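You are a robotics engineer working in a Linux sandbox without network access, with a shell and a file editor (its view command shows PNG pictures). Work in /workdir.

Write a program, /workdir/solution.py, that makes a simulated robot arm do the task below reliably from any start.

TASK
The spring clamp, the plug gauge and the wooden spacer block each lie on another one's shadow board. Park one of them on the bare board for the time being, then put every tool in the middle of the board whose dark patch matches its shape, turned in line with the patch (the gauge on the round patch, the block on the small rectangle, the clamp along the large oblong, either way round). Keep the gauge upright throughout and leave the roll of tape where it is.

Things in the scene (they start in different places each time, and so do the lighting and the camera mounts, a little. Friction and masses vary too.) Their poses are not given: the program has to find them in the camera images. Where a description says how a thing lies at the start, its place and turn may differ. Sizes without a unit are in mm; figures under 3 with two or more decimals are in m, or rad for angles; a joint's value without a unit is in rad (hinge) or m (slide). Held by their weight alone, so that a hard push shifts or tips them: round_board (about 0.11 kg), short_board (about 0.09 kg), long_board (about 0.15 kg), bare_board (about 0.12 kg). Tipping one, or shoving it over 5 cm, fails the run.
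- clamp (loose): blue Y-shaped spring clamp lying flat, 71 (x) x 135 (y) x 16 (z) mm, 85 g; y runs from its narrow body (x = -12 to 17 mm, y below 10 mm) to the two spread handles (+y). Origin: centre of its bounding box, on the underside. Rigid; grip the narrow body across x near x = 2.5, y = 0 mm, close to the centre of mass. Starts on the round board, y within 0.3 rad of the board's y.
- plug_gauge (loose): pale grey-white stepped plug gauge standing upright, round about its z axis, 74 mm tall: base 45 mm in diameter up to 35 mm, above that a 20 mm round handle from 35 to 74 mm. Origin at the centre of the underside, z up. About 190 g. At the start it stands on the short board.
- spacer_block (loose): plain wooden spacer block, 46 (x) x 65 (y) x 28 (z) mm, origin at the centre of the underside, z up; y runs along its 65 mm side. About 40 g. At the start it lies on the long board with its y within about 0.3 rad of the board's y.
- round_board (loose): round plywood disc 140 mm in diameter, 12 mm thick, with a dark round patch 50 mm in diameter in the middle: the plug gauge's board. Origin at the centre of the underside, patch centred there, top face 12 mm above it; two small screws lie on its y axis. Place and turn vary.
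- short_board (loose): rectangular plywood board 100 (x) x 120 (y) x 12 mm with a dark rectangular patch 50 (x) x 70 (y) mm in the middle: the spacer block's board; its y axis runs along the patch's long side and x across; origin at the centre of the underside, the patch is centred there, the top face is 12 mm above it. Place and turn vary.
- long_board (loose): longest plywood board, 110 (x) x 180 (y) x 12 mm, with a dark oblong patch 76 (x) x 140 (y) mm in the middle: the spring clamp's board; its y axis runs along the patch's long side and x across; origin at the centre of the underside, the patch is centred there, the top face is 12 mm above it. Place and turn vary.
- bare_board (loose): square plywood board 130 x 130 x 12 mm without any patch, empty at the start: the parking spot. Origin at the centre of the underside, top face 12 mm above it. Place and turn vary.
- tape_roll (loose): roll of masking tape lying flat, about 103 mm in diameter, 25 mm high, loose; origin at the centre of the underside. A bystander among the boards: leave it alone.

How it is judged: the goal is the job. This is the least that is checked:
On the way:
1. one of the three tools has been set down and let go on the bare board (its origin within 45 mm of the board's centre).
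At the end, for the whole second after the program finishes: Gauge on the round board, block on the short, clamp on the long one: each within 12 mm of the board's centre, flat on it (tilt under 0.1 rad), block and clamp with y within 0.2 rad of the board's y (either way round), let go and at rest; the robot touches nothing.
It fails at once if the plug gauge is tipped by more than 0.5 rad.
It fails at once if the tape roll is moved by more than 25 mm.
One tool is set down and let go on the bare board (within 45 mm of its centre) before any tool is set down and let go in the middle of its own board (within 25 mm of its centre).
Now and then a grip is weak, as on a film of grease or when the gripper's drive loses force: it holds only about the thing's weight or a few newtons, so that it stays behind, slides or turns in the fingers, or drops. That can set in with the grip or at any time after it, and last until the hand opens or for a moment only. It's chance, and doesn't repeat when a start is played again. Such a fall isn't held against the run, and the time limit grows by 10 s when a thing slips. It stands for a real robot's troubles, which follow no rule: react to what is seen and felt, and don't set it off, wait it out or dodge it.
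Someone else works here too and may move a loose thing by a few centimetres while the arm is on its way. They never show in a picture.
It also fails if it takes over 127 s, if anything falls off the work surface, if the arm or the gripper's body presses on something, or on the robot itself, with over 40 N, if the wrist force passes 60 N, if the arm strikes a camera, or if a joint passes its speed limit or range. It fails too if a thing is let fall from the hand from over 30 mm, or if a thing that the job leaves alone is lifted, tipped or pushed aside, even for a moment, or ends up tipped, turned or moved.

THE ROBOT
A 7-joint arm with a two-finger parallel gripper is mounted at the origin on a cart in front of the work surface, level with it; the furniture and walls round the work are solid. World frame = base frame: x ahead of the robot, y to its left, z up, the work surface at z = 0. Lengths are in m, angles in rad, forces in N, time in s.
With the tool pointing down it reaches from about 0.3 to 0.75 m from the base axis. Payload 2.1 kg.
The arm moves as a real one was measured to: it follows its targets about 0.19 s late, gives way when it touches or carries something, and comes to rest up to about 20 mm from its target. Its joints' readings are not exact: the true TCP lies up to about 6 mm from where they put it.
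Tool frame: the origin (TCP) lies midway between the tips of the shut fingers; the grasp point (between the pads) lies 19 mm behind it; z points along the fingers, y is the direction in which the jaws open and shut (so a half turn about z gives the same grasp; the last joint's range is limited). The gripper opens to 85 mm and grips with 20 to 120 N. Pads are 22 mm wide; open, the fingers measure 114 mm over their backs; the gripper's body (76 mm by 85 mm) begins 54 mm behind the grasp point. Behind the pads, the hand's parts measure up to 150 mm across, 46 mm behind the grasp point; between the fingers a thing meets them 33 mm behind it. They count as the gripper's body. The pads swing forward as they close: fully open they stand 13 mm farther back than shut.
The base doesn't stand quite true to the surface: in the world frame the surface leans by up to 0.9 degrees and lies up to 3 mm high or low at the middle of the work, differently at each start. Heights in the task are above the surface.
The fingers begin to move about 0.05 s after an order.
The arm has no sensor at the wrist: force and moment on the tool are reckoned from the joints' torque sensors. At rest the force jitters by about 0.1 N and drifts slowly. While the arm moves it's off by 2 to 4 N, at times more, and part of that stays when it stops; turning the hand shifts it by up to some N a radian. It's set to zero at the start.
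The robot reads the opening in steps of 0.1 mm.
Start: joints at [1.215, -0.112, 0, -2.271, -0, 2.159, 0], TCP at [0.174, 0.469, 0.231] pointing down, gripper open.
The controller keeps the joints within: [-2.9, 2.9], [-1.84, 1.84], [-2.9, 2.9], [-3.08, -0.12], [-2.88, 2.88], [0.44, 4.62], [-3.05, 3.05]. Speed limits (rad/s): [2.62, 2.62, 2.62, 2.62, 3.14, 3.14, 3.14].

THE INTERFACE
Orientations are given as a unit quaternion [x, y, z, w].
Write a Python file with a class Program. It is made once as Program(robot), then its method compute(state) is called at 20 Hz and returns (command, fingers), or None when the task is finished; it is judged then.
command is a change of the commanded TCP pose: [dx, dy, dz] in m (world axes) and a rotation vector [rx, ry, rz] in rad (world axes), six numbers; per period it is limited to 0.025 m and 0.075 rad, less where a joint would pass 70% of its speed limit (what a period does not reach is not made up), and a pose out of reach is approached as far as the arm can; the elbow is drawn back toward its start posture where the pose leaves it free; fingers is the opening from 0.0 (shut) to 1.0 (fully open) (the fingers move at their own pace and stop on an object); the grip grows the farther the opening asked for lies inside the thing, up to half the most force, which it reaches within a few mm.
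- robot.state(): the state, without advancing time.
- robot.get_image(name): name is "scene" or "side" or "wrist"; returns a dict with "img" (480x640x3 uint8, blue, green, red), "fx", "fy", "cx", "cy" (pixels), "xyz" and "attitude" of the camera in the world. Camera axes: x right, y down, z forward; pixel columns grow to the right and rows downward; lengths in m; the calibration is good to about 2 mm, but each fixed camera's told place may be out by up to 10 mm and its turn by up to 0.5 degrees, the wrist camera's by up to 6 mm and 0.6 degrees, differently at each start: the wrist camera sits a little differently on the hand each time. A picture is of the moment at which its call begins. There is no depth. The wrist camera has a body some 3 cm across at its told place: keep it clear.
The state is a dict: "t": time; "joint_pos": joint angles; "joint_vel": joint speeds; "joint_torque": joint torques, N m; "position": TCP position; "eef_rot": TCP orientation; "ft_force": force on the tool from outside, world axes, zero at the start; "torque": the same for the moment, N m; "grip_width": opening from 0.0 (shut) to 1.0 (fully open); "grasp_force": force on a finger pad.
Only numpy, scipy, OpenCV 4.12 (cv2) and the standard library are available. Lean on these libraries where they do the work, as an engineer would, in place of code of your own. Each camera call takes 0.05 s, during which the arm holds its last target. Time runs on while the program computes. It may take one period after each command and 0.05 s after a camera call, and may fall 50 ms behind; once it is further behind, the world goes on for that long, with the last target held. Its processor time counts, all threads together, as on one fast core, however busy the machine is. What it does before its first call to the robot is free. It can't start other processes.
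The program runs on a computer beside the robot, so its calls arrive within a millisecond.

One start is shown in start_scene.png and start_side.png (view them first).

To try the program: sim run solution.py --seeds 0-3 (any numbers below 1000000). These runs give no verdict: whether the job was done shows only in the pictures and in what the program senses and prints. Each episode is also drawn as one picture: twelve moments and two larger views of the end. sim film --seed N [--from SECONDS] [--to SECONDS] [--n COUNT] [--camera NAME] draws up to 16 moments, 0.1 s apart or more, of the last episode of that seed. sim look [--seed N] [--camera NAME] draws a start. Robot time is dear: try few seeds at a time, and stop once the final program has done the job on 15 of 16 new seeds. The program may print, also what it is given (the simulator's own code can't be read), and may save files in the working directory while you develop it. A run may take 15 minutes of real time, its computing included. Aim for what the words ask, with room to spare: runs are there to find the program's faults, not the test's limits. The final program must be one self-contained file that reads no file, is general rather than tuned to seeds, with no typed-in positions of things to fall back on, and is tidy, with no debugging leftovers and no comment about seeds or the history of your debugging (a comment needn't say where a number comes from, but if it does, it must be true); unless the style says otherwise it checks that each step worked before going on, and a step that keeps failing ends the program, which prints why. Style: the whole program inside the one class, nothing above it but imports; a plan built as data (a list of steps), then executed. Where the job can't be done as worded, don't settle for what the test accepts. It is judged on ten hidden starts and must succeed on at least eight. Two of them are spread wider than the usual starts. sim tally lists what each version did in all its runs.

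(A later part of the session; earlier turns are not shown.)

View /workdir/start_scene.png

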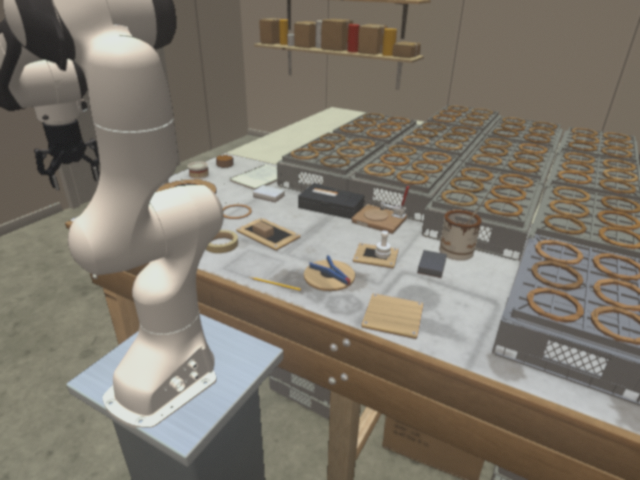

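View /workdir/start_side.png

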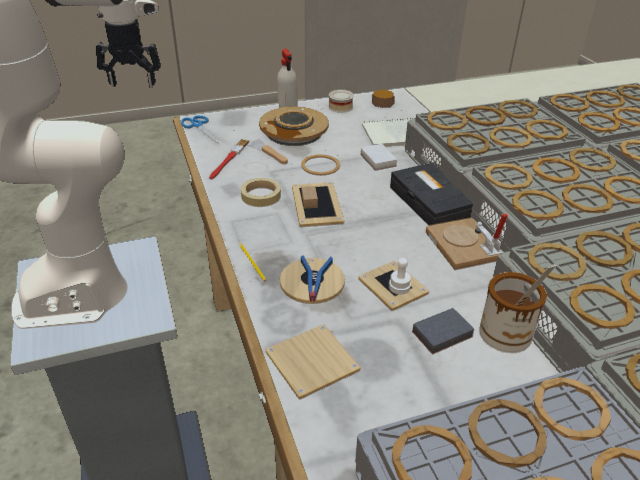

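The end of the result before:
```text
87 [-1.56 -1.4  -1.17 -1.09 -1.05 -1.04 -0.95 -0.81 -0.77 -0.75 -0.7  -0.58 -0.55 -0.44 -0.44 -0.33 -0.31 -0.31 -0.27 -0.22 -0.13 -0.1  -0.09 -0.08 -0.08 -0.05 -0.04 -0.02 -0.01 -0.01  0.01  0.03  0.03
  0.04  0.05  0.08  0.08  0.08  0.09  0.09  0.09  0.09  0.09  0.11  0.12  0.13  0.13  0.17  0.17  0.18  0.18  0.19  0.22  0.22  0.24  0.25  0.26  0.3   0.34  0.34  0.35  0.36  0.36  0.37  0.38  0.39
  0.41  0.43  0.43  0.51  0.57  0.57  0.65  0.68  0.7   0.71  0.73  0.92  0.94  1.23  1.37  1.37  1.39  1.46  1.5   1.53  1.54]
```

```bash
cd /workdir; cat > solution.py <<'E'
import cv2
import numpy as np
from scipy.spatial.transform import Rotation


class Program:
    """Puts each tool on its own shadow board, parking the clamp on the bare board first.

    Things are found by fitting edge models to wrist-camera pictures. A pose is (x, y, z, yaw)
    of a thing's origin. The hand's frame is the tool frame turned so that z points up.
    Methods that move the arm are generators which yield one command per period.
    """

    PLAN = [
        ("survey",),
        ("transfer", "clamp", "bare"),
        ("transfer", "gauge", "round"),
        ("transfer", "block", "short"),
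        ("transfer", "clamp", "long"),
        ("inspect", {"gauge": "round", "block": "short", "clamp": "long"}),
    ]

    BOARDS = ("round", "short", "long", "bare")
    HALF_SIZE = {"round": (0.070, 0.070), "short": (0.050, 0.060), "long": (0.055, 0.090), "bare": (0.065, 0.065)}
    BOARD_TOP = 0.012
    # starts: the board it is first looked for on; grip: the fingertips' place in the tool's frame;
    # width: across the grip; radius, height: room taken; skew: its turn on its own board.
    # The block's body measures 36 x 60 mm and is turned by 0.175 rad within its described
    # 46 x 65 mm box; half that skew keeps both its sides and its y axis near the patch's line.
    TOOLS = {
        "clamp": dict(starts="round", grip=(0, 0.000, 0.004), width=0.028, radius=0.072, height=0.016, skew=0.0),
        "gauge": dict(starts="short", grip=(0, 0.000, 0.044), width=0.020, radius=0.023, height=0.074, skew=None),
        "block": dict(starts="long", grip=(0, 0.000, 0.007), width=0.036, radius=0.035, height=0.028, skew=0.087),
    }
    # Coarse search: distance probed either side of an edge, grid pitch, span of yaw, step of yaw.
    SEARCH = {
        "round": (0.006, 0.007, 0, 1), "short": (0.006, 0.007, np.pi, 0.14),
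        "long": (0.006, 0.007, np.pi, 0.1), "bare": (0.006, 0.007, np.pi / 2, 0.12),
        "tape": (0.004, 0.005, 0, 1), "clamp": (0.0035, 0.004, 2 * np.pi, 0.1),
        "block": (0.003, 0.004, np.pi, 0.13), "gauge": (0.003, 0.003, 0, 1),
    }
    WOOD, SHADE, BLUE, PALE, DARK = range(5)
    FOUND = 0.3             # least quality of a fit that is believed
    SURE = 0.45             # quality that needs no second opinion

    WORK_AREA = ((0.30, -0.46), (0.75, 0.44))
    VIEWPOINTS = ((0.50, 0.16, 0.44), (0.50, -0.16, 0.44), (0.59, 0.0, 0.42), (0.44, 0.0, 0.44))
    HOVER = 0.125           # height of the empty hand while it looks and travels
    LIFT = 0.040            # of a carried tool above the boards
    STROKE = 0.085
    PERIOD = 0.05
    LAG = 4                 # periods by which the arm follows its target
    ATTEMPTS = 5
    OFF_CENTRE = 0.006      # a tool placed worse than this is placed again
    OFF_LINE = 0.07
    DOWN = Rotation.from_euler("x", np.pi)

    def __init__(self, robot):
        cv2.setNumThreads(1)
        self.models = self.build_models()
        self.robot = robot
        self.state = robot.state()
        self.sent_position = np.array(self.state["position"])
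        self.sent_turn = Rotation.from_quat(self.state["eef_rot"])
        self.goal = self.hand()
        self.trail = [self.goal] * (2 * self.LAG + 1)
        self.trim = np.zeros(6)
        self.fingers = 1.0
        self.white = None
        self.camera_shift = np.zeros(3)
        self.poses = {}
        self.commands = self.execute()

    def compute(self, state):
        self.state = state
        command = next(self.commands, None)
        return None if command is None else (command, self.fingers)

    def execute(self):
        for action, *arguments in self.PLAN:
            try:
                yield from getattr(self, action)(*arguments)
            except RuntimeError as problem:
                print(f"Stopped at step {action} {arguments}: {problem}")
                return
        print(f"All tools are on their own boards after {self.state['t']:.1f} s.")

    # ------------------------------------------------------------------ steps of the plan

    def survey(self):
        """Calibrate the camera on the fingers and find everything from above."""
        shots = [self.robot.get_image("wrist")]
        quality = dict.fromkeys(self.SEARCH, 0.0)
        for count, place in enumerate(self.VIEWPOINTS, 1):
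            yield from self.travel([(*place, 0)], speed=0.4)
            yield from self.wait(0.3)
            shots.append(self.robot.get_image("wrist"))
            if count < 2:
                continue
            self.white = np.median([shot["img"][40:290:4, ::4] for shot in shots[1:]], (0, 1, 2)).astype(np.float32)
            calibrated = self.calibrate(shots)
            views = [self.make_view(shot) for shot in shots[1 if count == 2 else -1:]]
            for name in quality:
                area = self.WORK_AREA
                if name in self.TOOLS:
                    board = self.TOOLS[name]["starts"]
                    if board not in self.poses:
                        continue
                    area = self.around(self.poses[board], 0.09 if count == 2 else 0.15)
                for view in views:
                    merit, pose = self.search(view, name, area)
                    if merit > max(quality[name], self.FOUND):
                        quality[name], self.poses[name] = merit, pose
            if calibrated and min(quality.values()) > self.SURE:
                return
        missing = [name for name in quality if name not in self.poses and name != "tape"]
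        if missing or not calibrated:
            raise RuntimeError(f"could not make out: {missing or 'the fingers'}")

    def transfer(self, tool, board):
        """Move a tool until a look shows it lying properly on the board."""
        problem = None
        for attempt in range(self.ATTEMPTS + 1):
            yield from self.find(tool, board, aim=attempt == 0)
            if self.is_placed(tool, board):
                return
            if attempt:
                problem = problem or "it does not lie in the middle of the board and in line with it"
                print(f"{tool} to {board} board, attempt {attempt}: {problem}")
            if attempt < self.ATTEMPTS:
                if attempt:
                    yield from self.find(tool, board, aim=True)
                problem = yield from self.pick_and_place(tool, board)
        raise RuntimeError(problem)

    def inspect(self, homes):
        """Check that no tool or board has been shifted since, and put right what has."""
        for _ in range(self.ATTEMPTS):
            shifted = False
            waiting = list(homes)
            while waiting:
                tool = min(waiting, key=lambda name: np.linalg.norm(self.poses[name][:2] - self.goal[:2]))
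                waiting.remove(tool)
                yield from self.find(tool, homes[tool], aim=False)
                if not self.is_placed(tool, homes[tool], slack=1.3):
                    print(f"The {tool} is out of place again.")
                    shifted = True
                    yield from self.transfer(tool, homes[tool])
            if not shifted:
                return
        raise RuntimeError("the tools do not stay in place")

    # ------------------------------------------------------------------ handling

    def is_placed(self, tool, board, slack=1.0):
        miss = self.poses[tool] - self.poses[board]
        if board == "bare":
            return np.linalg.norm(miss[:2]) < 0.025
        skew = self.TOOLS[tool]["skew"]
        in_line = skew is None or abs(self.fold(miss[3] - skew)) < slack * self.OFF_LINE
        return in_line and np.linalg.norm(miss[:2]) < slack * self.OFF_CENTRE

    def grip_pose(self, tool, board):
        """The hand's pose for gripping the tool, turned for the least wrist travel on to the board."""
        spec, pose, target = self.TOOLS[tool], self.poses[tool], self.poses[board]
        place = pose[:3] + self.about_z(pose[3]) @ spec["grip"]
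        bearings = np.arctan2([pose[1], target[1]], [pose[0], target[0]])
        if spec["skew"] is None:
            return np.r_[place, np.clip(self.goal[3], bearings.max() - 2.1, bearings.min() + 2.1)]
        swing = 0 if board == "bare" else self.fold(target[3] + spec["skew"] - pose[3])
        options = self.fold(pose[3] + np.pi / 2) + np.pi * np.arange(-1, 2)

        def cost(yaw):
            strain = np.abs(yaw + np.array([0, swing]) - bearings).max()
            return abs(yaw - self.goal[3]) + 20 * max(0, strain - 2.2)
        return np.r_[place, min(options, key=cost)]

    def find(self, tool, board, aim):
        """Hover over a tool and measure it; with aim, end up squarely above it, turned to grip."""
        self.fingers = 1.0
        for _ in range(self.ATTEMPTS):
            grip = self.grip_pose(tool, board)
            hover = np.r_[grip[:2], self.HOVER, grip[3] if aim else self.goal[3]]
            if self.goal[2] < self.HOVER - 0.01:
                yield from self.travel([np.r_[self.goal[:2], self.HOVER, self.goal[3]]], speed=0.2)
            yield from self.travel([hover])
            yield from self.settle(0.004 if aim else 0.015)
            if not self.observe(tool, self.look(), (0.06, 0.15)):
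                yield from self.hunt(tool)
                continue
            miss = self.grip_pose(tool, board) - hover
            if np.linalg.norm(miss[:2]) < 0.02 and (not aim or abs(miss[3]) < 0.2):
                return
        raise RuntimeError(f"no steady view of the {tool}")

    def hunt(self, tool):
        """Look for a lost tool from higher up."""
        for place in ((*(self.goal[:2] + self.about_z(self.goal[3])[:2, 0] * 0.03), 0.28, self.goal[3]),
                      *((*place, 0) for place in self.VIEWPOINTS)):
            yield from self.travel([place])
            yield from self.wait(0.4)
            if self.observe(tool, self.look(), (0.15, 0.4)):
                return
        raise RuntimeError(f"the {tool} is nowhere to be seen")

    def pick_and_place(self, tool, board):
        """One try at moving a tool. Returns what went wrong, or None."""
        spec = self.TOOLS[tool]
        grip = self.grip_pose(tool, board)
        start = self.poses[tool].copy()
        self.fingers = (spec["width"] + 0.036) / self.STROKE
        above = np.r_[grip[:2], start[2] + spec["height"] + 0.008, grip[3]]
        yield from self.travel([above], speed=0.15)
        yield from self.settle(0.003)
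        rest = self.force()
        if (yield from self.travel([grip], speed=0.06, stop=lambda: self.force() - rest > 10)):
            yield from self.travel([above], speed=0.1)
            return "the fingers met something on the way down"
        yield from self.settle(0.0015, stop=lambda: self.force() - rest > 8)
        yield from self.close(spec["width"])
        width = self.opening()
        if abs(width - spec["width"]) > 0.006:
            yield from self.release(tool)
            return f"the fingers closed to {width * 1000:.0f} mm"

        def lost():
            return self.opening() < width - 0.008

        hand = self.hand()
        held = np.r_[-self.about_z(start[3] - hand[3]) @ spec["grip"], start[3] - hand[3]]
        held[[0, 2]] = (self.about_z(-hand[3]) @ (start - hand)[:3])[[0, 2]]
        if spec["skew"] is not None:
            held[3] += self.fold(np.pi / 2 - held[3])
        via, lift = self.route(tool, start, self.poses[board])
        carry = max(start[2], self.poses[board][2] + self.BOARD_TOP) + lift - held[2]
        yield from self.travel([np.r_[grip[:2], carry, grip[3]]], speed=0.1, stop=lost)
        yield from self.wait(0.25)
        if lost():
            return "it stayed behind"
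        seen = self.in_hand(tool, self.look(), held)
        if seen is not None and seen[2] < held[2] - 0.005:
            yield from self.set_down(tool, np.r_[grip[:2], start[2] - seen[2], grip[3]])
            return "it slid in the fingers"

        for _ in range(self.ATTEMPTS):
            target = self.release_pose(tool, board, held)
            path = [np.r_[point, carry, (self.goal[3] + target[3]) / 2] for point in via]
            yield from self.travel([*path, np.r_[target[:2], carry, target[3]]], speed=0.2, stop=lost)
            via = []
            yield from self.settle(0.004, stop=lost)
            if lost():
                self.poses[tool][:2] = self.hand()[:2]
                return "it fell on the way"
            view = self.look()
            seen = self.in_hand(tool, view, held)
            held = held if seen is None else seen
            if not self.update_board(view, board):
                carry += 0.04
            elif np.linalg.norm(self.release_pose(tool, board, held)[:2] - target[:2]) < 0.015:
                break
        yield from self.set_down(tool, self.release_pose(tool, board, held))
        self.poses[tool] = np.r_[self.poses[board][:2], start[2], self.goal[3] + held[3]]
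        return None

    def release_pose(self, tool, board, held):
        """The hand's pose that puts a tool, held at a pose in the hand's frame, on a board."""
        target, skew, yaw = self.poses[board], self.TOOLS[tool]["skew"], self.goal[3]
        if skew is not None and board != "bare":
            yaw += self.fold(target[3] + skew - held[3] - yaw)
        return np.r_[target[:3] + [0, 0, self.BOARD_TOP] - self.about_z(yaw) @ held[:3], yaw]

    def route(self, tool, start, end):
        """A way round the other things, so that a tool which falls hits none: (via points, lift)."""
        a, b = start[:2], end[:2]
        across = np.array([a[1] - b[1], b[0] - a[0]]) / max(np.linalg.norm(b - a), 0.1)
        radius = self.TOOLS[tool]["radius"]
        # What to keep away from: centre, distance wanted, weight.
        keep_off = [(self.poses[name][:2], radius + self.TOOLS[name]["radius"] + 0.015, 4)
                    for name in self.TOOLS if name != tool]
        keep_off += [(self.poses[name][:2], 0.09, 2 if tool == "gauge" else 0.5) for name in self.BOARDS
                     if min(np.linalg.norm(self.poses[name][:2] - point) for point in (a, b)) > 0.07]
        if "tape" in self.poses:
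            keep_off.append((self.poses["tape"][:2], radius + 0.065, 4))
        if tool != "gauge":
            keep_off.append((self.poses["gauge"][:2], 0.125, 30))
        best = (np.inf,)
        for share in (0.5, 0.25, 0.75):
            for side in np.arange(-0.2, 0.201, 0.02):
                via = a + share * (b - a) + side * across
                via = np.clip(via, np.min([a, b, (0.38, -0.3)], 0), np.max([a, b, (0.66, 0.3)], 0))
                points = np.r_[np.linspace(a, via, 20), np.linspace(via, b, 20)]
                cost = np.linalg.norm(via - a) + np.linalg.norm(b - via)
                for centre, distance, weight in keep_off:
                    cost += weight * max(0, distance - np.linalg.norm(points - centre, axis=1).min())
                if cost < best[0]:
                    best = (cost, via, np.linalg.norm(points - self.poses["gauge"][:2], axis=1).min())
        over_gauge = tool != "gauge" and best[2] < 0.11
        return [best[1]], self.TOOLS["gauge"]["height"] + 0.02 if over_gauge else self.LIFT

    def set_down(self, tool, pose):
        """Lower the hand until the tool is felt to stand, then let go."""
        rest = self.force()
        blocked = yield from self.travel([pose + [0, 0, 0.009, 0]], speed=0.08, stop=lambda: self.force() - rest > 14)
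        if not blocked:
            yield from self.settle(0.0015, stop=lambda: self.force() - rest > 10)
            weight = self.force()
            yield from self.travel([pose - [0, 0, 0.008, 0]], speed=0.02,
                                   stop=lambda: self.force() - weight > 5 or self.force() - rest > 14)
        yield from self.release(tool)

    def close(self, width):
        shut = max(0.0, (width - 0.016) / self.STROKE)
        while self.fingers > shut:
            self.fingers = max(shut, self.fingers - 0.06)
            yield self.command(self.goal, correct=False)
        yield from self.wait(0.25, correct=False)

    def release(self, tool):
        """Open the fingers and rise straight up, clear of the tool."""
        self.fingers = max(self.opening() + 0.02, self.TOOLS[tool]["width"] + 0.03) / self.STROKE
        self.fingers = min(self.fingers, 1.0)
        yield from self.wait(0.35, correct=False)
        yield from self.travel([np.r_[self.goal[:2], self.HOVER, self.goal[3]]], speed=0.16)

    # ------------------------------------------------------------------ motion

    @staticmethod
    def about_z(yaw):
        return Rotation.from_euler("z", yaw).as_matrix()

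    @staticmethod
    def fold(angle):
        """The smallest angle equal to this one, give or take half turns."""
        return (angle + np.pi / 2) % np.pi - np.pi / 2

    def hand_turn(self):
        return Rotation.from_quat(self.state["eef_rot"]) * self.DOWN

    def hand(self):
        return np.r_[self.state["position"], self.hand_turn().as_rotvec()[2]]

    def opening(self):
        return self.state["grip_width"] * self.STROKE

    def force(self):
        return self.state["ft_force"][2]

    def error(self, pose):
        turn = Rotation.from_euler("z", pose[3]) * self.hand_turn().inv()
        return np.r_[pose[:3] - self.state["position"], turn.as_rotvec()]

    def command(self, goal, correct=True):
        """The command toward a pose; the arm's standing error is trimmed out along calm axes."""
        self.goal = np.array(goal, float)
        self.trail = self.trail[1:] + [self.goal]
        if correct:
            moved = np.abs(self.goal - self.trail[0])
            calm = np.r_[moved[:3] < 0.012, True, True, moved[3] < 0.05] & (np.linalg.norm(moved[:2]) < 0.02)
            limit = np.array([0.02, 0.02, 0.02, 0.05, 0.05, 0.05])
            self.trim = np.clip(self.trim + 0.12 * calm * self.error(self.trail[self.LAG - 1]), -limit, limit)
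            if np.linalg.norm(moved[:2]) > 0.04:
                self.trim *= 0.9
        turn = Rotation.from_rotvec(self.trim[3:]) * Rotation.from_euler("z", goal[3]) * self.DOWN
        shift = self.goal[:3] + self.trim[:3] - self.sent_position
        twist = (turn * self.sent_turn.inv()).as_rotvec()
        shift *= 0.024 / max(np.linalg.norm(shift), 0.024)
        twist *= 0.072 / max(np.linalg.norm(twist), 0.072)
        self.sent_position = self.sent_position + shift
        self.sent_turn = Rotation.from_rotvec(twist) * self.sent_turn
        return np.r_[shift, twist]

    def travel(self, waypoints, speed=0.33, stop=None):
        """Move smoothly through poses. Returns True if stop() ended the move."""
        path = np.array([self.goal, *waypoints], float)
        legs = np.diff(path, axis=0)
        times = np.maximum(np.linalg.norm(legs[:, :3], axis=1) / speed, np.abs(legs[:, 3]) / 1.3)
        knots = np.r_[0, np.cumsum(times)]
        if knots[-1] < 0.01:
            self.goal = path[-1]
            return False
        ease = np.hanning(3 + min(round(speed * 30), int(knots[-1] / self.PERIOD) + 2))[1:-1]
        progress = np.cumsum(np.convolve(np.ones(int(np.ceil(knots[-1] / self.PERIOD))), ease))
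        for moment in progress / progress[-1] * knots[-1]:
            if stop and stop():
                self.goal = np.r_[self.hand()[:3], self.goal[3]]
                return True
            yield self.command([np.interp(moment, knots, axis) for axis in path.T])
        return False

    def wait(self, duration, correct=True):
        for _ in range(round(duration / self.PERIOD)):
            yield self.command(self.goal, correct)

    def settle(self, tolerance, stop=None):
        """Wait, for 1.5 s at most, until the hand is at rest near its goal."""
        for _ in range(30):
            before = self.hand()
            yield self.command(self.goal)
            error = self.error(self.goal)
            still = np.linalg.norm((self.hand() - before) * [1, 1, 1, 0.1]) < max(0.0005, tolerance / 5)
            if stop and stop() or still and max(np.linalg.norm(error[:3]), np.linalg.norm(error[3:]) / 8) < tolerance:
                return

    # ------------------------------------------------------------------ finding things

    @staticmethod
    def around(pose, reach):
        return pose[:2] - reach, pose[:2] + reach

    def support(self, places):
        """For each place (x, y): the height of what is underneath, and whether that is a board."""
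        boards = np.array([self.poses[name] for name in self.BOARDS if name in self.poses]).reshape(-1, 4)
        if len(boards) == 0:
            return np.zeros(len(places)), np.zeros(len(places), bool)
        height = boards[np.linalg.norm(places[:, None] - boards[:, :2], axis=2).argmin(1), 2]
        on_board = np.zeros(len(places), bool)
        for name in self.poses.keys() & self.BOARDS:
            pose = self.poses[name]
            local = (places - pose[:2]) @ self.about_z(pose[3])[:2, :2] / self.HALF_SIZE[name]
            inside = np.linalg.norm(local, 2 if name == "round" else np.inf, axis=1) < 1
            height[inside] = pose[2] + self.BOARD_TOP
            on_board |= inside
        return height, on_board

    def update_board(self, view, board):
        merit, pose = self.search(view, board, self.around(self.poses[board], 0.07))
        if merit > self.FOUND:
            self.poses[board] = pose
        return merit > self.FOUND

    def observe(self, tool, view, reaches):
        """Measure a tool and the boards near it, widening the search until it is found."""
        for board in self.BOARDS:
            if np.linalg.norm(self.poses[board][:2] - self.poses[tool][:2]) < 0.12:
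                self.update_board(view, board)
        merit, pose = 0, None
        for reach in reaches:
            low, high = self.around(self.poses[tool], reach)
            area = np.maximum(low, self.WORK_AREA[0]), np.minimum(high, self.WORK_AREA[1])
            merit, pose = max((merit, pose), self.search(view, tool, area), key=lambda fit: fit[0])
            if merit > self.SURE:
                break
        if merit > self.FOUND:
            self.poses[tool] = pose
        return merit > self.FOUND

    def search(self, view, name, area):
        """The best fit of a thing within an area: (quality, pose)."""
        probe, pitch, span, twist = self.SEARCH[name]
        places = self.grid(*(np.arange(low, high, pitch) for low, high in zip(*area)))
        if name in self.TOOLS:
            heights = self.support(places)[0]
        else:
            heights = np.full(len(places), self.poses[name][2] if name in self.poses else 0)
        yaws = np.arange(0, span or 1, twist)
        poses = np.c_[np.repeat(np.c_[places, heights], len(yaws), 0), np.tile(yaws, len(places))]

        def spread(pose):
            standing = name in self.TOOLS and self.support(pose[None, :2])[1][0]
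            return [1, 1, 0.0003 if standing else 0.004, 0.01, 0.01, 1 if span else 1e-4]
        return self.best_fit(view, self.models[name], poses, probe, pitch, spread)

    def in_hand(self, tool, view, held):
        """The held tool's pose in the hand's frame, or None if it is not seen near the expected one."""
        probe, pitch, span, _ = self.SEARCH[tool]
        slips = self.grid(np.arange(-0.012, 0.0121, 0.003), [-0.002, 0, 0.002], np.arange(-0.024, 0.0061, 0.002),
                          np.arange(-0.1, 0.11, 0.05) if span else [0])
        merit, pose = self.best_fit(self.from_hand(view), self.models[tool], held + slips, probe, pitch,
                                    lambda _: [1, 1, 1, 0.02, 0.02, 1 if span else 1e-4])
        return pose if merit > self.FOUND else None

    def calibrate(self, shots):
        """Find how far the camera sits from its told place from the outline of the open fingers."""
        clean = np.max([cv2.GaussianBlur(shot["img"], (0, 0), 0.5) for shot in shots], 0)
        self.state = self.robot.state()
        self.camera_shift = np.zeros(3)
        view = self.from_hand(self.make_view(dict(shots[-1], img=clean)))
        view["clear"][1:-1, 1:-1] = True
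        steps = np.arange(-0.009, 0.0091, 0.001)
        merit, pose = self.best_fit(view, self.models["fingers"], self.grid(steps, steps, steps, [0]), 0.001, 0.0015,
                                    lambda _: [0.01, 0.01, 0.01, 1e-4, 1e-4, 0.005])
        if merit > self.SURE:
            attitude = Rotation.from_quat(shots[-1]["attitude"])
            self.camera_shift = -(attitude.inv() * self.hand_turn()).apply(pose[:3])
        return merit > self.SURE

    # ------------------------------------------------------------------ pictures

    @staticmethod
    def grid(*axes):
        return np.stack(np.meshgrid(*axes, indexing="ij"), -1).reshape(-1, len(axes))

    @staticmethod
    def ramp(value, low, high):
        return np.clip((value - low) / (high - low), 0, 1)

    @staticmethod
    def project(view, points):
        rays = (points - view["eye"]) @ view["matrix"].T
        return rays[:, :2] / rays[:, 2:]

    def look(self):
        self.state = self.robot.state()
        return self.make_view(self.robot.get_image("wrist"))

    def from_hand(self, view):
        """The same view with the hand's frame in place of the world's."""
        turn = self.hand_turn().as_matrix()
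        return dict(view, eye=(view["eye"] - self.state["position"]) @ turn, matrix=view["matrix"] @ turn)

    def make_view(self, shot):
        """A picture balanced to the bench's colour, its colour classes, and where the hand is not."""
        image = cv2.GaussianBlur(shot["img"].astype(np.float32), (0, 0), 0.8) / self.white
        light = cv2.transform(image, np.full((1, 3), 1 / 3))
        warm = (image[..., 2] - image[..., 0]) / (3 * light + 0.1)
        woody = self.ramp(warm, 0.04, 0.08)
        colours = np.stack([
            woody * self.ramp(light, 0.5, 0.65),
            self.ramp(warm, -0.04, 0.0) * self.ramp(light, 0.15, 0.22) * self.ramp(light, 0.85, 0.7),
            self.ramp(warm, -0.11, -0.18) * self.ramp(light, 0.25, 0.35) * self.ramp(light, 1.0, 0.85),
            (1 - woody) * self.ramp(light, 0.85, 1.0),
            self.ramp(light, 0.65, 0.5)])
        dark = (light < 0.5).astype(np.uint8)
        dark[:285] = 0
        dark[-1] = 1
        labels = cv2.connectedComponents(dark)[1]
        hand = cv2.morphologyEx((labels == labels[-1, 0]).astype(np.uint8), cv2.MORPH_CLOSE, np.ones((15, 15)))
        clear = cv2.dilate(hand, np.ones((7, 7))) == 0
        clear[[0, -1]] = clear[:, [0, -1]] = False
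        turn = Rotation.from_quat(shot["attitude"]).as_matrix()
        lens = np.array([[shot["fx"], 0, shot["cx"]], [0, shot["fy"], shot["cy"]], [0, 0, 1]])
        return dict(image=image, channels=image.reshape(-1, 3).T[::2].copy(), colours=colours, clear=clear,
                    eye=shot["xyz"] + turn @ self.camera_shift, matrix=lens @ turn.T)

    def best_fit(self, view, model, poses, probe, pitch, spread):
        """Sift candidate poses, refine the three best distinct ones, and return (quality, pose)."""
        for stride, keep in ((len(model) // 9, max(400, len(poses) // 30)), (1, 200)):
            poses = poses[np.argsort(-self.score(view, model[::stride], poses, probe))[:keep]]
        fits = []
        while len(poses) and len(fits) < 3:
            pose, agreement = self.refine(view, model, poses[0], spread(poses[0]),
                                          (1.3 * pitch, 0.7 * pitch, min(0.002, 0.6 * pitch), min(0.0015, 0.5 * pitch)))
            fits.append((agreement * self.score(view, model, pose[None], 0.7 * probe)[0], pose))
            apart = poses - poses[0]
            poses = poses[(np.linalg.norm(apart[:, :3], axis=1) > 2 * pitch) | (np.abs(np.sin(apart[:, 3])) > 0.3)]
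        return max(fits, key=lambda fit: fit[0])

    def score(self, view, model, poses, probe):
        """For each pose, the share of the model's edges with contrast and the right colour inside."""
        poses, model, matrix = (array.astype(np.float32) for array in (poses, model, view["matrix"]))
        cos, sin = np.cos(poses[:, 3:]), np.sin(poses[:, 3:])
        ray = poses[:, :3] - view["eye"].astype(np.float32)
        basis = np.stack([cos * matrix[:, 0] + sin * matrix[:, 1], cos * matrix[:, 1] - sin * matrix[:, 0],
                          np.broadcast_to(matrix[:, 2], ray.shape), ray @ matrix.T], 2).transpose(1, 0, 2)
        height, width = view["clear"].shape

        def pixels(points):
            u, v, depth = basis @ np.c_[points, np.ones(len(points), np.float32)].T
            depth = np.maximum(depth, 1e-3)
            return (np.clip(v / depth + 0.5, 0, height - 1).astype(np.int32) * width
                    + np.clip(u / depth + 0.5, 0, width - 1).astype(np.int32))

        reach = probe * model[:, 3:6] * (1 + model[:, 5:6])
        inside, outside = pixels(model[:, :3] + reach), pixels(model[:, :3] - reach)
        eye = -np.c_[cos * ray[:, :1] + sin * ray[:, 1:2], cos * ray[:, 1:2] - sin * ray[:, :1], ray[:, 2:]]
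        facing = eye @ model[:, 6:9].T - (model[:, :3] * model[:, 6:9]).sum(1) > 0.08 * eye[:, 2:]
        seen = facing & view["clear"].take(inside) & view["clear"].take(outside)
        contrast = sum(np.abs(channel.take(inside) - channel.take(outside)) for channel in view["channels"])
        match = view["colours"].take(inside + model[:, 9].astype(np.int32) * height * width)
        hits = (match * np.minimum(contrast / 0.25, 1) * seen).sum(1)
        return (hits + 0.35 * (facing & ~seen).sum(1)) / np.maximum(facing.sum(1), 1)

    def refine(self, view, model, pose, spread, reaches):
        """Pull a model onto the nearest edges. spread: prior for x, y, z, roll, pitch, yaw.

        Returns the pose and the share of edge elements that then agree with the picture.
        """
        start = np.r_[pose[:3], 0, 0, pose[3]]
        fit = start.copy()
        prior = np.diag(1 / np.square(spread))
        along = np.cross(model[:, 3:6], model[:, 6:9])
        height, width = view["clear"].shape
        index = np.arange(len(model))
        for reach in reaches:
            turn = Rotation.from_euler("zyx", fit[:2:-1]).as_matrix()
            arms = model[:, :3] @ turn.T
            points = arms + fit[:3]
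            pixel = self.project(view, points)

            def flow(direction):
                return (self.project(view, points + 1e-4 * direction) - pixel) / 1e-4

            tangent = flow(along @ turn.T)
            scale = np.linalg.norm(tangent, axis=1)
            normal = tangent[:, ::-1] * [1, -1] / scale[:, None]
            normal *= np.sign((normal * flow(model[:, 3:6] @ turn.T)).sum(1))[:, None]
            to_eye = view["eye"] - points
            facing = (to_eye * (model[:, 6:9] @ turn.T)).sum(1) > 0.08 * np.abs(to_eye[:, 2])

            # Sample across each edge in half pixels and take the likeliest step in colour.
            span = np.clip(reach * np.median(scale), 2, 30)
            offsets = np.arange(-np.ceil(span) - 3, np.ceil(span) + 3.1, 0.5)
            samples = np.clip(pixel[:, None] + offsets[:, None] * normal[:, None], 0, (width - 1, height - 1))
            profile = cv2.remap(view["image"], samples.astype(np.float32), None, cv2.INTER_LINEAR)
            column, row = np.rint(samples).astype(int).transpose(2, 0, 1)
            slope = np.linalg.norm(profile[:, 8:-4] - profile[:, 4:-8], axis=2)
            match = view["colours"][model[:, 9:].astype(int), row, column][:, 11:-1]
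            offsets = offsets[6:-6]
            peak = np.zeros(slope.shape, bool)
            peak[:, 1:-1] = (slope[:, 1:-1] >= slope[:, :-2]) & (slope[:, 1:-1] > slope[:, 2:])
            merit = peak * np.minimum(slope, 0.2) * (match + 0.02) * np.exp(-0.5 * (offsets / span) ** 2)
            best = np.clip(merit.argmax(1), 1, len(offsets) - 2)
            left, middle, right = (slope[index, best + k] for k in (-1, 0, 1))
            miss = offsets[best] + 0.25 * np.clip((right - left) / np.maximum(2 * middle - left - right, 1e-3), -1, 1)
            seen = facing & view["clear"][row, column][:, 6:-6].all(1)
            weight = seen * self.ramp(merit[index, best], 0.02, 0.1)

            # Robust Gauss-Newton step.
            lever = np.stack([(flow(axis) * normal).sum(1) for axis in np.eye(3)], 1)
            jacobian = np.c_[lever, np.cross(arms, lever)]
            step = np.zeros(6)
            for noise in (span / 2, span / 4, 0.7, 0.7):
                trust = weight / (1 + ((miss - jacobian @ step) / noise) ** 2) ** 2
                step = np.linalg.solve(jacobian.T @ (trust[:, None] * jacobian) + prior,
                                       jacobian.T @ (trust * miss) + prior @ (start - fit))
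            fit += step
        agreeing = weight * (np.abs(miss - jacobian @ step) < max(1.0, 0.0007 * np.median(scale)))
        return fit[[0, 1, 2, 5]], agreeing.sum() / max(seen.sum(), 0.6 * facing.sum(), 1)

    # ------------------------------------------------------------------ edge models
    # One row per edge element: point (3), direction into its face (3), the face's normal (3), colour class.

    @staticmethod
    def rectangle(x, y):
        return np.array([[-x, -y], [x, -y], [x, y], [-x, y]]) / 2

    @staticmethod
    def circle(diameter, sides):
        angle = np.arange(sides) * 2 * np.pi / sides
        return np.c_[np.cos(angle), np.sin(angle)] * diameter / 2 / np.cos(np.pi / sides)

    @staticmethod
    def outline(corners, z, colour, gap):
        """The edges of a level face that lies to the left of the way round the corners."""
        rows = []
        for a, b in zip(corners, np.roll(corners, -1, 0)):
            length = np.linalg.norm(b - a)
            inward = np.array([a[1] - b[1], b[0] - a[0]]) / length
            count = max(1, round(length / gap))
            rows += [[*(a + (k + 0.5) / count * (b - a)), z, *inward, 0, 0, 0, 1, colour] for k in range(count)]
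        return np.array(rows)

    def foot(self, corners, gap):
        """The edges where upright sides meet the ground."""
        rows = self.outline(corners, 0, self.SHADE, gap)
        rows[:, 6:9] = -rows[:, 3:6]
        rows[:, 3:6] = [0, 0, 1]
        return rows

    def build_models(self):
        def ring(z, rim, *holes):
            return [self.outline(corners, z, self.WOOD, 0.008) for corners in (rim, *(hole[::-1] for hole in holes))]

        def pad(side):
            inner, outer, half, tip = side * 0.0425, side * 0.0488, 0.0099, 0.013
            return ([[-half, y, tip, 0, 0, 1, -1, 0, 0, self.DARK] for y in side * np.linspace(0.044, 0.0475, 6)]
                    + [[x, inner, tip, 0, 0, 1, 0, -side, 0, self.DARK] for x in np.linspace(-0.007, 0.005, 6)]
                    + [[half, inner, z, -1, 0, 0, 0, -side, 0, self.DARK] for z in np.linspace(0.02, 0.032, 5)]
                    + [[-half, outer, z, 0, -side, 0, -1, 0, 0, self.DARK] for z in np.linspace(0.016, 0.023, 4)])

        jaw = np.array([[1.5, -53], [6.5, -63], [14.2, 11], [35, 60], [30.5, 66.5], [6, 13]]) / 1000
        block = self.rectangle(0.036, 0.060)
        parts = {
            "round": ring(self.BOARD_TOP, self.circle(0.140, 56), self.circle(0.050, 20)),
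            "short": ring(self.BOARD_TOP, self.rectangle(0.100, 0.120), self.rectangle(0.050, 0.070)),
            "long": ring(self.BOARD_TOP, self.rectangle(0.110, 0.180), self.rectangle(0.076, 0.140)),
            "bare": ring(self.BOARD_TOP, self.rectangle(0.130, 0.130)),
            "tape": ring(0.025, self.circle(0.102, 40), self.circle(0.076, 30)),
            "clamp": [self.outline(corners, 0.016, self.BLUE, 0.007) for corners in (jaw, jaw[::-1] * [-1, 1])],
            "block": [self.outline(block, 0.028, self.WOOD, 0.004), self.foot(block, 0.004)],
            "gauge": [self.outline(self.circle(0.040, 32), 0.035, self.PALE, 0.004),
                      self.outline(self.circle(0.018, 16), 0.074, self.PALE, 0.004),
                      self.foot(self.circle(0.045, 32), 0.004)],
            "fingers": [pad(-1), pad(1)],
        }
        return {name: np.vstack(rows) for name, rows in parts.items()}
E
cat > hook.py <<'E'


Base = Program
import pickle, os, time
np.set_printoptions(precision=4, suppress=True, linewidth=200)
class Program(Base):
    def __init__(s, robot):
        s.log=[]; s.shots=[]; s.ev=[]; s.fits=[]
        super().__init__(robot)
    def say(s,*a): s.ev.append('%6.2f '%s.state['t']+' '.join(str(np.round(x,4)) if isinstance(x,(float,np.ndarray)) else str(x) for x in a))
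    def compute(s,st):
        s.log.append((st,s.goal.copy(),s.trim.copy(),s.fingers))
        r=super().compute(st)
        if r is None or st['t']>125: s.dump()
        return r
    def dump(s):
        key='%d'%time.time_ns(); os.makedirs('r',exist_ok=True)
        pickle.dump(dict(log=s.log,shots=s.shots,ev=s.ev,fits=s.fits,white=s.white,shift=s.camera_shift),open(f'r/{key}.pkl','wb')); print('log',key)
        for e in s.ev:
            if 'RESULT' in e: print(e)
    def make_view(s,shot):
        s.shots.append(dict(shot,st=s.state)); v=super().make_view(shot); v['id']=len(s.shots)-1; return v
    def best_fit(s,view,model,*a):
        r=super().best_fit(view,model,*a); n=[k for k in s.models if s.models[k] is model][0]
        s.say('  fit',view['id'],n,float(r[0]),r[1]); s.fits.append((view['id'],n,r[0],r[1].copy(),view['eye'],view['matrix'])); return r
    def in_hand(s,t,v,h):
        r=super().in_hand(t,v,h); s.say('in_hand',t,'expected',h,'seen',r); return r
    def is_placed(s,t,b,**k):
        r=super().is_placed(t,b,**k); m=s.poses[t]-s.poses[b]
        if np.linalg.norm(m[:2])<.04: s.say('RESULT',t,b,r,'%.1f mm %.3f rad'%(1000*np.linalg.norm(m[:2]),s.fold(m[3])))
        return r
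    def close(s,w):
        s.say('close err',s.error(s.goal),'F',s.force()); yield from super().close(w); s.say('closed',s.opening(),s.state['grasp_force'],s.error(s.goal),'F',s.force())
    def set_down(s,t,p):
        s.say('set_down',t,p); s.want=p; yield from super().set_down(t,p)
    def release(s,t):
        s.say('release at',s.hand()-getattr(s,'want',0),'F',s.force()); yield from super().release(t)
    def route(s,*a):
        r=super().route(*a); s.say('route',a[1][:2],r,a[2][:2]); return r
E
cat > go.sh <<'E'
cat solution.py hook.py > dev.py; sim run dev.py --seeds $1
E
cat > show.py <<'E'
import sys,pickle,cv2,numpy as np,glob
from scipy.spatial.transform import Rotation as R
from solution import Program
f=f'r/{sys.argv[1]}.pkl' if len(sys.argv)>1 and sys.argv[1]!='-' else sorted(glob.glob('r/*'))[-1]
d=pickle.load(open(f,'rb')); P=Program.__new__(Program); M=P.build_models()
print('\n'.join(d['ev']))
ids=[int(a) for a in sys.argv[2:]] or range(len(d['shots']))
T=[]
for i in ids:
    I=d['shots'][i]['img'].copy()
    for j,n,q,p,e,m in d['fits']:
        if j==i:
            for u in P.project(dict(eye=e,matrix=m),R.from_euler('z',p[3]).apply(M[n][:,:3])+p[:3]): cv2.circle(I,(int(u[0]+.5),int(u[1]+.5)),1,(0,255,0) if q>.3 else (0,0,255),-1)
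    cv2.putText(I,'%d t=%.1f'%(i,d['shots'][i]['st']['t']),(5,470),0,.8,(0,255,255),2); T.append(I)
c=3 if len(T)<=12 else 5
while len(T)%c: T.append(0*T[0])
I=np.vstack([np.hstack(T[i:i+c]) for i in range(0,len(T),c)])
cv2.imwrite('m.png',I if c==3 else cv2.resize(I,None,fx=.62,fy=.62,interpolation=cv2.INTER_AREA))
E
sh go.sh 2; python3 show.py
```

View /workdir/m.png

```text
seed 2: ran (71.43 s, 1.18 s of it while the program computed)
  peaks (forces smoothed over 0.04 s; joint_speed as a share of its limit): {'wrist_N': 8.81, 'joint_speed': 0.38}; upsets: ['bare_board was moved 19 mm at 10.3 s']
  printed:
    All tools are on their own boards after 70.1 s.
    log 1799218556296364416
     20.32 RESULT clamp bare True 2.3 mm -0.149 rad
     34.83 RESULT gauge round True 3.0 mm -0.000 rad
     51.52 RESULT block short True 1.2 mm 0.082 rad
     66.58 RESULT clamp long True 1.3 mm 0.002 rad
     66.67 RESULT clamp long True 1.8 mm 0.001 rad
     68.22 RESULT gauge round True 2.2 mm 0.000 rad
     70.08 RESULT block short True 1.4 mm 0.067 rad
seed 2 drawn, picture: /workdir/pics/film_7_2.png
1 run
  4.00   fit 0 fingers 0.6482 [ 0.0043  0.0014  0.0005 -0.0055]
  4.00   fit 1 round 0.6283 [ 0.4471 -0.0686 -0.0049  0.    ]
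  4.00   fit 2 round 0.7374 [ 0.4488 -0.0703 -0.0094 -0.    ]
  4.00   fit 1 short 0.7667 [0.6596 0.2265 0.0016 2.8269]
  4.00   fit 2 short 0.5605 [0.6579 0.2212 0.0034 2.8241]
  4.00   fit 1 long 0.1247 [0.6225 0.2439 0.0022 1.2521]
  4.00   fit 2 long 0.8676 [ 0.4601 -0.3639 -0.0065  2.8845]
  4.00   fit 1 bare 0.9135 [ 0.6572 -0.1301  0.0014  0.065 ]
  4.00   fit 2 bare 0.9676 [ 0.6569 -0.1343  0.0023  0.0624]
  4.00   fit 1 tape 0.893 [ 0.4946  0.2555 -0.0009 -0.    ]
  4.00   fit 2 tape 0.8028 [ 0.4957  0.2504 -0.0028  0.    ]
  4.00   fit 1 clamp 0.6047 [ 0.4587 -0.0682  0.0026 -0.0379]
  4.00   fit 2 clamp 0.7583 [ 0.4603 -0.0687  0.0026 -0.0321]
  4.00   fit 1 block 0.0 [ 0.4741 -0.3579  0.0055  2.86  ]
  4.00   fit 2 block 0.7908 [ 0.4617 -0.3732  0.0055  1.1151]
  4.00   fit 1 gauge 0.5311 [0.6572 0.2199 0.0136 0.    ]
  4.00   fit 2 gauge 0.4675 [0.6571 0.2134 0.0136 0.    ]
  7.53   fit 3 round 0.7181 [ 0.4447 -0.0639 -0.0058 -0.    ]
  7.53   fit 3 clamp 0.6068 [ 0.4569 -0.0625  0.0062 -0.0309]
 11.32 close err [-0.0014 -0.0003  0.0011 -0.0036 -0.0001  0.0008] F -0.1973
 12.12 closed 0.027 58.4473 [-0.0058  0.0001 -0.0018 -0.0041  0.0126  0.002 ] F 4.7855
 12.12 route [ 0.4569 -0.0625] ([array([ 0.5569, -0.0984])], 0.04) [ 0.6569 -0.1343]
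 13.07   fit 4 clamp 0.4242 [-0.0012  0.001   0.0022 -1.6029]
 13.07 in_hand clamp expected [-0.0001  0.     -0.0058 -1.5708] seen [-0.0012  0.001   0.0022 -1.6029]
 15.28   fit 5 clamp 0.4322 [-0.0017  0.0012  0.002  -1.6002]
 15.28 in_hand clamp expected [-0.0001  0.     -0.0058 -1.5708] seen [-0.0017  0.0012  0.002  -1.6002]
 15.28   fit 5 bare 0.7615 [ 0.6749 -0.1336 -0.0025  0.0722]
 15.97   fit 6 clamp 0.4379 [-0.0013  0.0011  0.0015 -1.601 ]
 15.97 in_hand clamp expected [-0.0017  0.0012  0.002  -1.6002] seen [-0.0013  0.0011  0.0015 -1.601 ]
 15.97   fit 6 bare 0.7416 [ 0.6749 -0.1333 -0.0029  0.0707]
 15.97 set_down clamp [ 0.676  -0.132   0.0076  1.5399]
 18.82 release at [ 0.0016  0.      0.0051 -0.0012] F 4.4229
 20.32   fit 7 bare 0.8293 [ 0.6769 -0.1345 -0.0028  0.0697]
 20.32   fit 7 clamp 0.5879 [ 0.6785 -0.1329  0.0092  6.2039]
 20.32 RESULT clamp bare True 2.3 mm -0.149 rad
 22.62   fit 8 short 0.8924 [ 0.6529  0.2351 -0.0002  2.8325]
 22.62   fit 8 gauge 0.5584 [ 0.6515  0.2273  0.0117 -0.    ]
 26.38 close err [-0.0002 -0.0003  0.0003 -0.0001  0.002   0.0057] F -0.7683
 27.18 closed 0.0173 58.4811 [-0.0015 -0.0009  0.0008 -0.0005  0.0034  0.0069] F 1.6024
 27.18 route [0.6515 0.2273] ([array([0.5481, 0.0817])], 0.04) [ 0.4447 -0.0639]
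 27.98   fit 9 gauge 0.3874 [ 0.0003 -0.0001 -0.0433 -1.533 ]
 27.98 in_hand gauge expected [-0.001   0.     -0.0432 -1.533 ] seen [ 0.0003 -0.0001 -0.0433 -1.533 ]
 30.93   fit 10 gauge 0.3871 [ 0.0003 -0.0004 -0.0431 -1.533 ]
 30.93 in_hand gauge expected [-0.001   0.     -0.0432 -1.533 ] seen [ 0.0003 -0.0004 -0.0431 -1.533 ]
 30.93   fit 10 round 0.6497 [ 0.4481 -0.0641 -0.0051 -0.    ]
 30.93 set_down gauge [ 0.4477 -0.0644  0.05    1.5399]
 33.48 release at [ 0.0022 -0.0005  0.0005 -0.0001] F 3.6474
 34.83   fit 11 round 0.8118 [ 0.4479 -0.0644 -0.0056  0.    ]
 34.83   fit 11 gauge 0.4809 [ 0.4497 -0.0667  0.0065 -0.    ]
 34.83 RESULT gauge round True 3.0 mm -0.000 rad
 37.48   fit 12 long 0.8426 [ 0.4628 -0.3585 -0.0066  2.8909]
 37.48   fit 12 block 0.9649 [ 0.465  -0.3679  0.0053  1.1205]
 41.17 close err [-0.0002  0.0003  0.0004  0.001   0.0006 -0.0001] F 0.0489
 41.98 closed 0.0347 9.6663 [-0.0017  0.0015  0.0009  0.002   0.0019  0.0001] F -0.2228
 41.98 route [ 0.465  -0.3679] ([array([0.6441, 0.0724])], 0.04) [0.6529 0.2351]
 42.88   fit 13 block 0.6166 [-0.0013  0.0007 -0.0058  1.5693]
 42.88 in_hand block expected [-0.0022  0.     -0.0061  1.5708] seen [-0.0013  0.0007 -0.0058  1.5693]
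 47.08   fit 14 block 0.6605 [-0.0013  0.0006 -0.0057  1.5714]
 47.08 in_hand block expected [-0.0022  0.     -0.0061  1.5708] seen [-0.0013  0.0006 -0.0057  1.5714]
 47.08   fit 14 short 0.4793 [0.6532 0.2339 0.0004 2.8306]
 47.08 set_down block [ 0.6523  0.2328  0.0181 -1.7953]
 50.02 release at [-0.      0.0009 -0.0022 -0.0027] F 2.2929
 51.52   fit 15 short 0.83 [0.6539 0.2327 0.0013 2.8294]
 51.52   fit 15 block 0.6684 [0.6543 0.2338 0.0132 2.9114]
 51.52 RESULT block short True 1.2 mm 0.082 rad
 53.92   fit 16 bare 0.8538 [ 0.6788 -0.1356 -0.0028  0.069 ]
 53.92   fit 16 clamp 0.6559 [ 0.6799 -0.1345  0.0092  6.211 ]
 58.17 close err [-0.0005  0.      0.      0.0011  0.0059 -0.0032] F -1.1454
 58.98 closed 0.0266 59.0014 [-0.0027  0.0005  0.0002  0.0024  0.0084 -0.0043] F -0.141
 58.98 route [ 0.6799 -0.1345] ([array([ 0.5714, -0.2465])], 0.04) [ 0.4628 -0.3585]
 59.77   fit 17 clamp 0.6132 [-0.002   0.0003 -0.0018  7.8129]
 59.77 in_hand clamp expected [-0.0003  0.     -0.0038  7.854 ] seen [-0.002   0.0003 -0.0018  7.8129]
 62.52   fit 18 clamp 0.5694 [-0.002   0.0003 -0.0018  7.8108]
 62.52 in_hand clamp expected [-0.0003  0.     -0.0038  7.854 ] seen [-0.002   0.0003 -0.0018  7.8108]
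 62.52   fit 18 long 0.5032 [ 0.4619 -0.3583 -0.0066  2.8941]
 62.52 set_down clamp [ 0.4612 -0.3602  0.0072 -1.775 ]
 65.03 release at [ 0.0007 -0.0005  0.0024  0.0037] F 4.6257
 66.58   fit 19 long 0.9078 [ 0.4616 -0.3596 -0.0062  2.8925]
 66.58   fit 19 clamp 0.647 [ 0.4621 -0.3609  0.0058  6.0366]
 66.58 RESULT clamp long True 1.3 mm 0.002 rad
 66.67   fit 20 long 0.8762 [ 0.4617 -0.3597 -0.0062  2.8925]
 66.67   fit 20 clamp 0.651 [ 0.4621 -0.3614  0.0059  6.0347]
 66.67 RESULT clamp long True 1.8 mm 0.001 rad
 68.22   fit 21 round 0.7029 [ 0.449  -0.068  -0.0047 -0.    ]
 68.22   fit 21 gauge 0.5163 [ 0.4511 -0.0676  0.0073 -0.    ]
 68.22 RESULT gauge round True 2.2 mm 0.000 rad
 70.08   fit 22 short 0.8317 [0.6542 0.2331 0.001  2.829 ]
 70.08   fit 22 block 0.8211 [0.6551 0.2342 0.0129 2.8956]
 70.08 RESULT block short True 1.4 mm 0.067 rad
```

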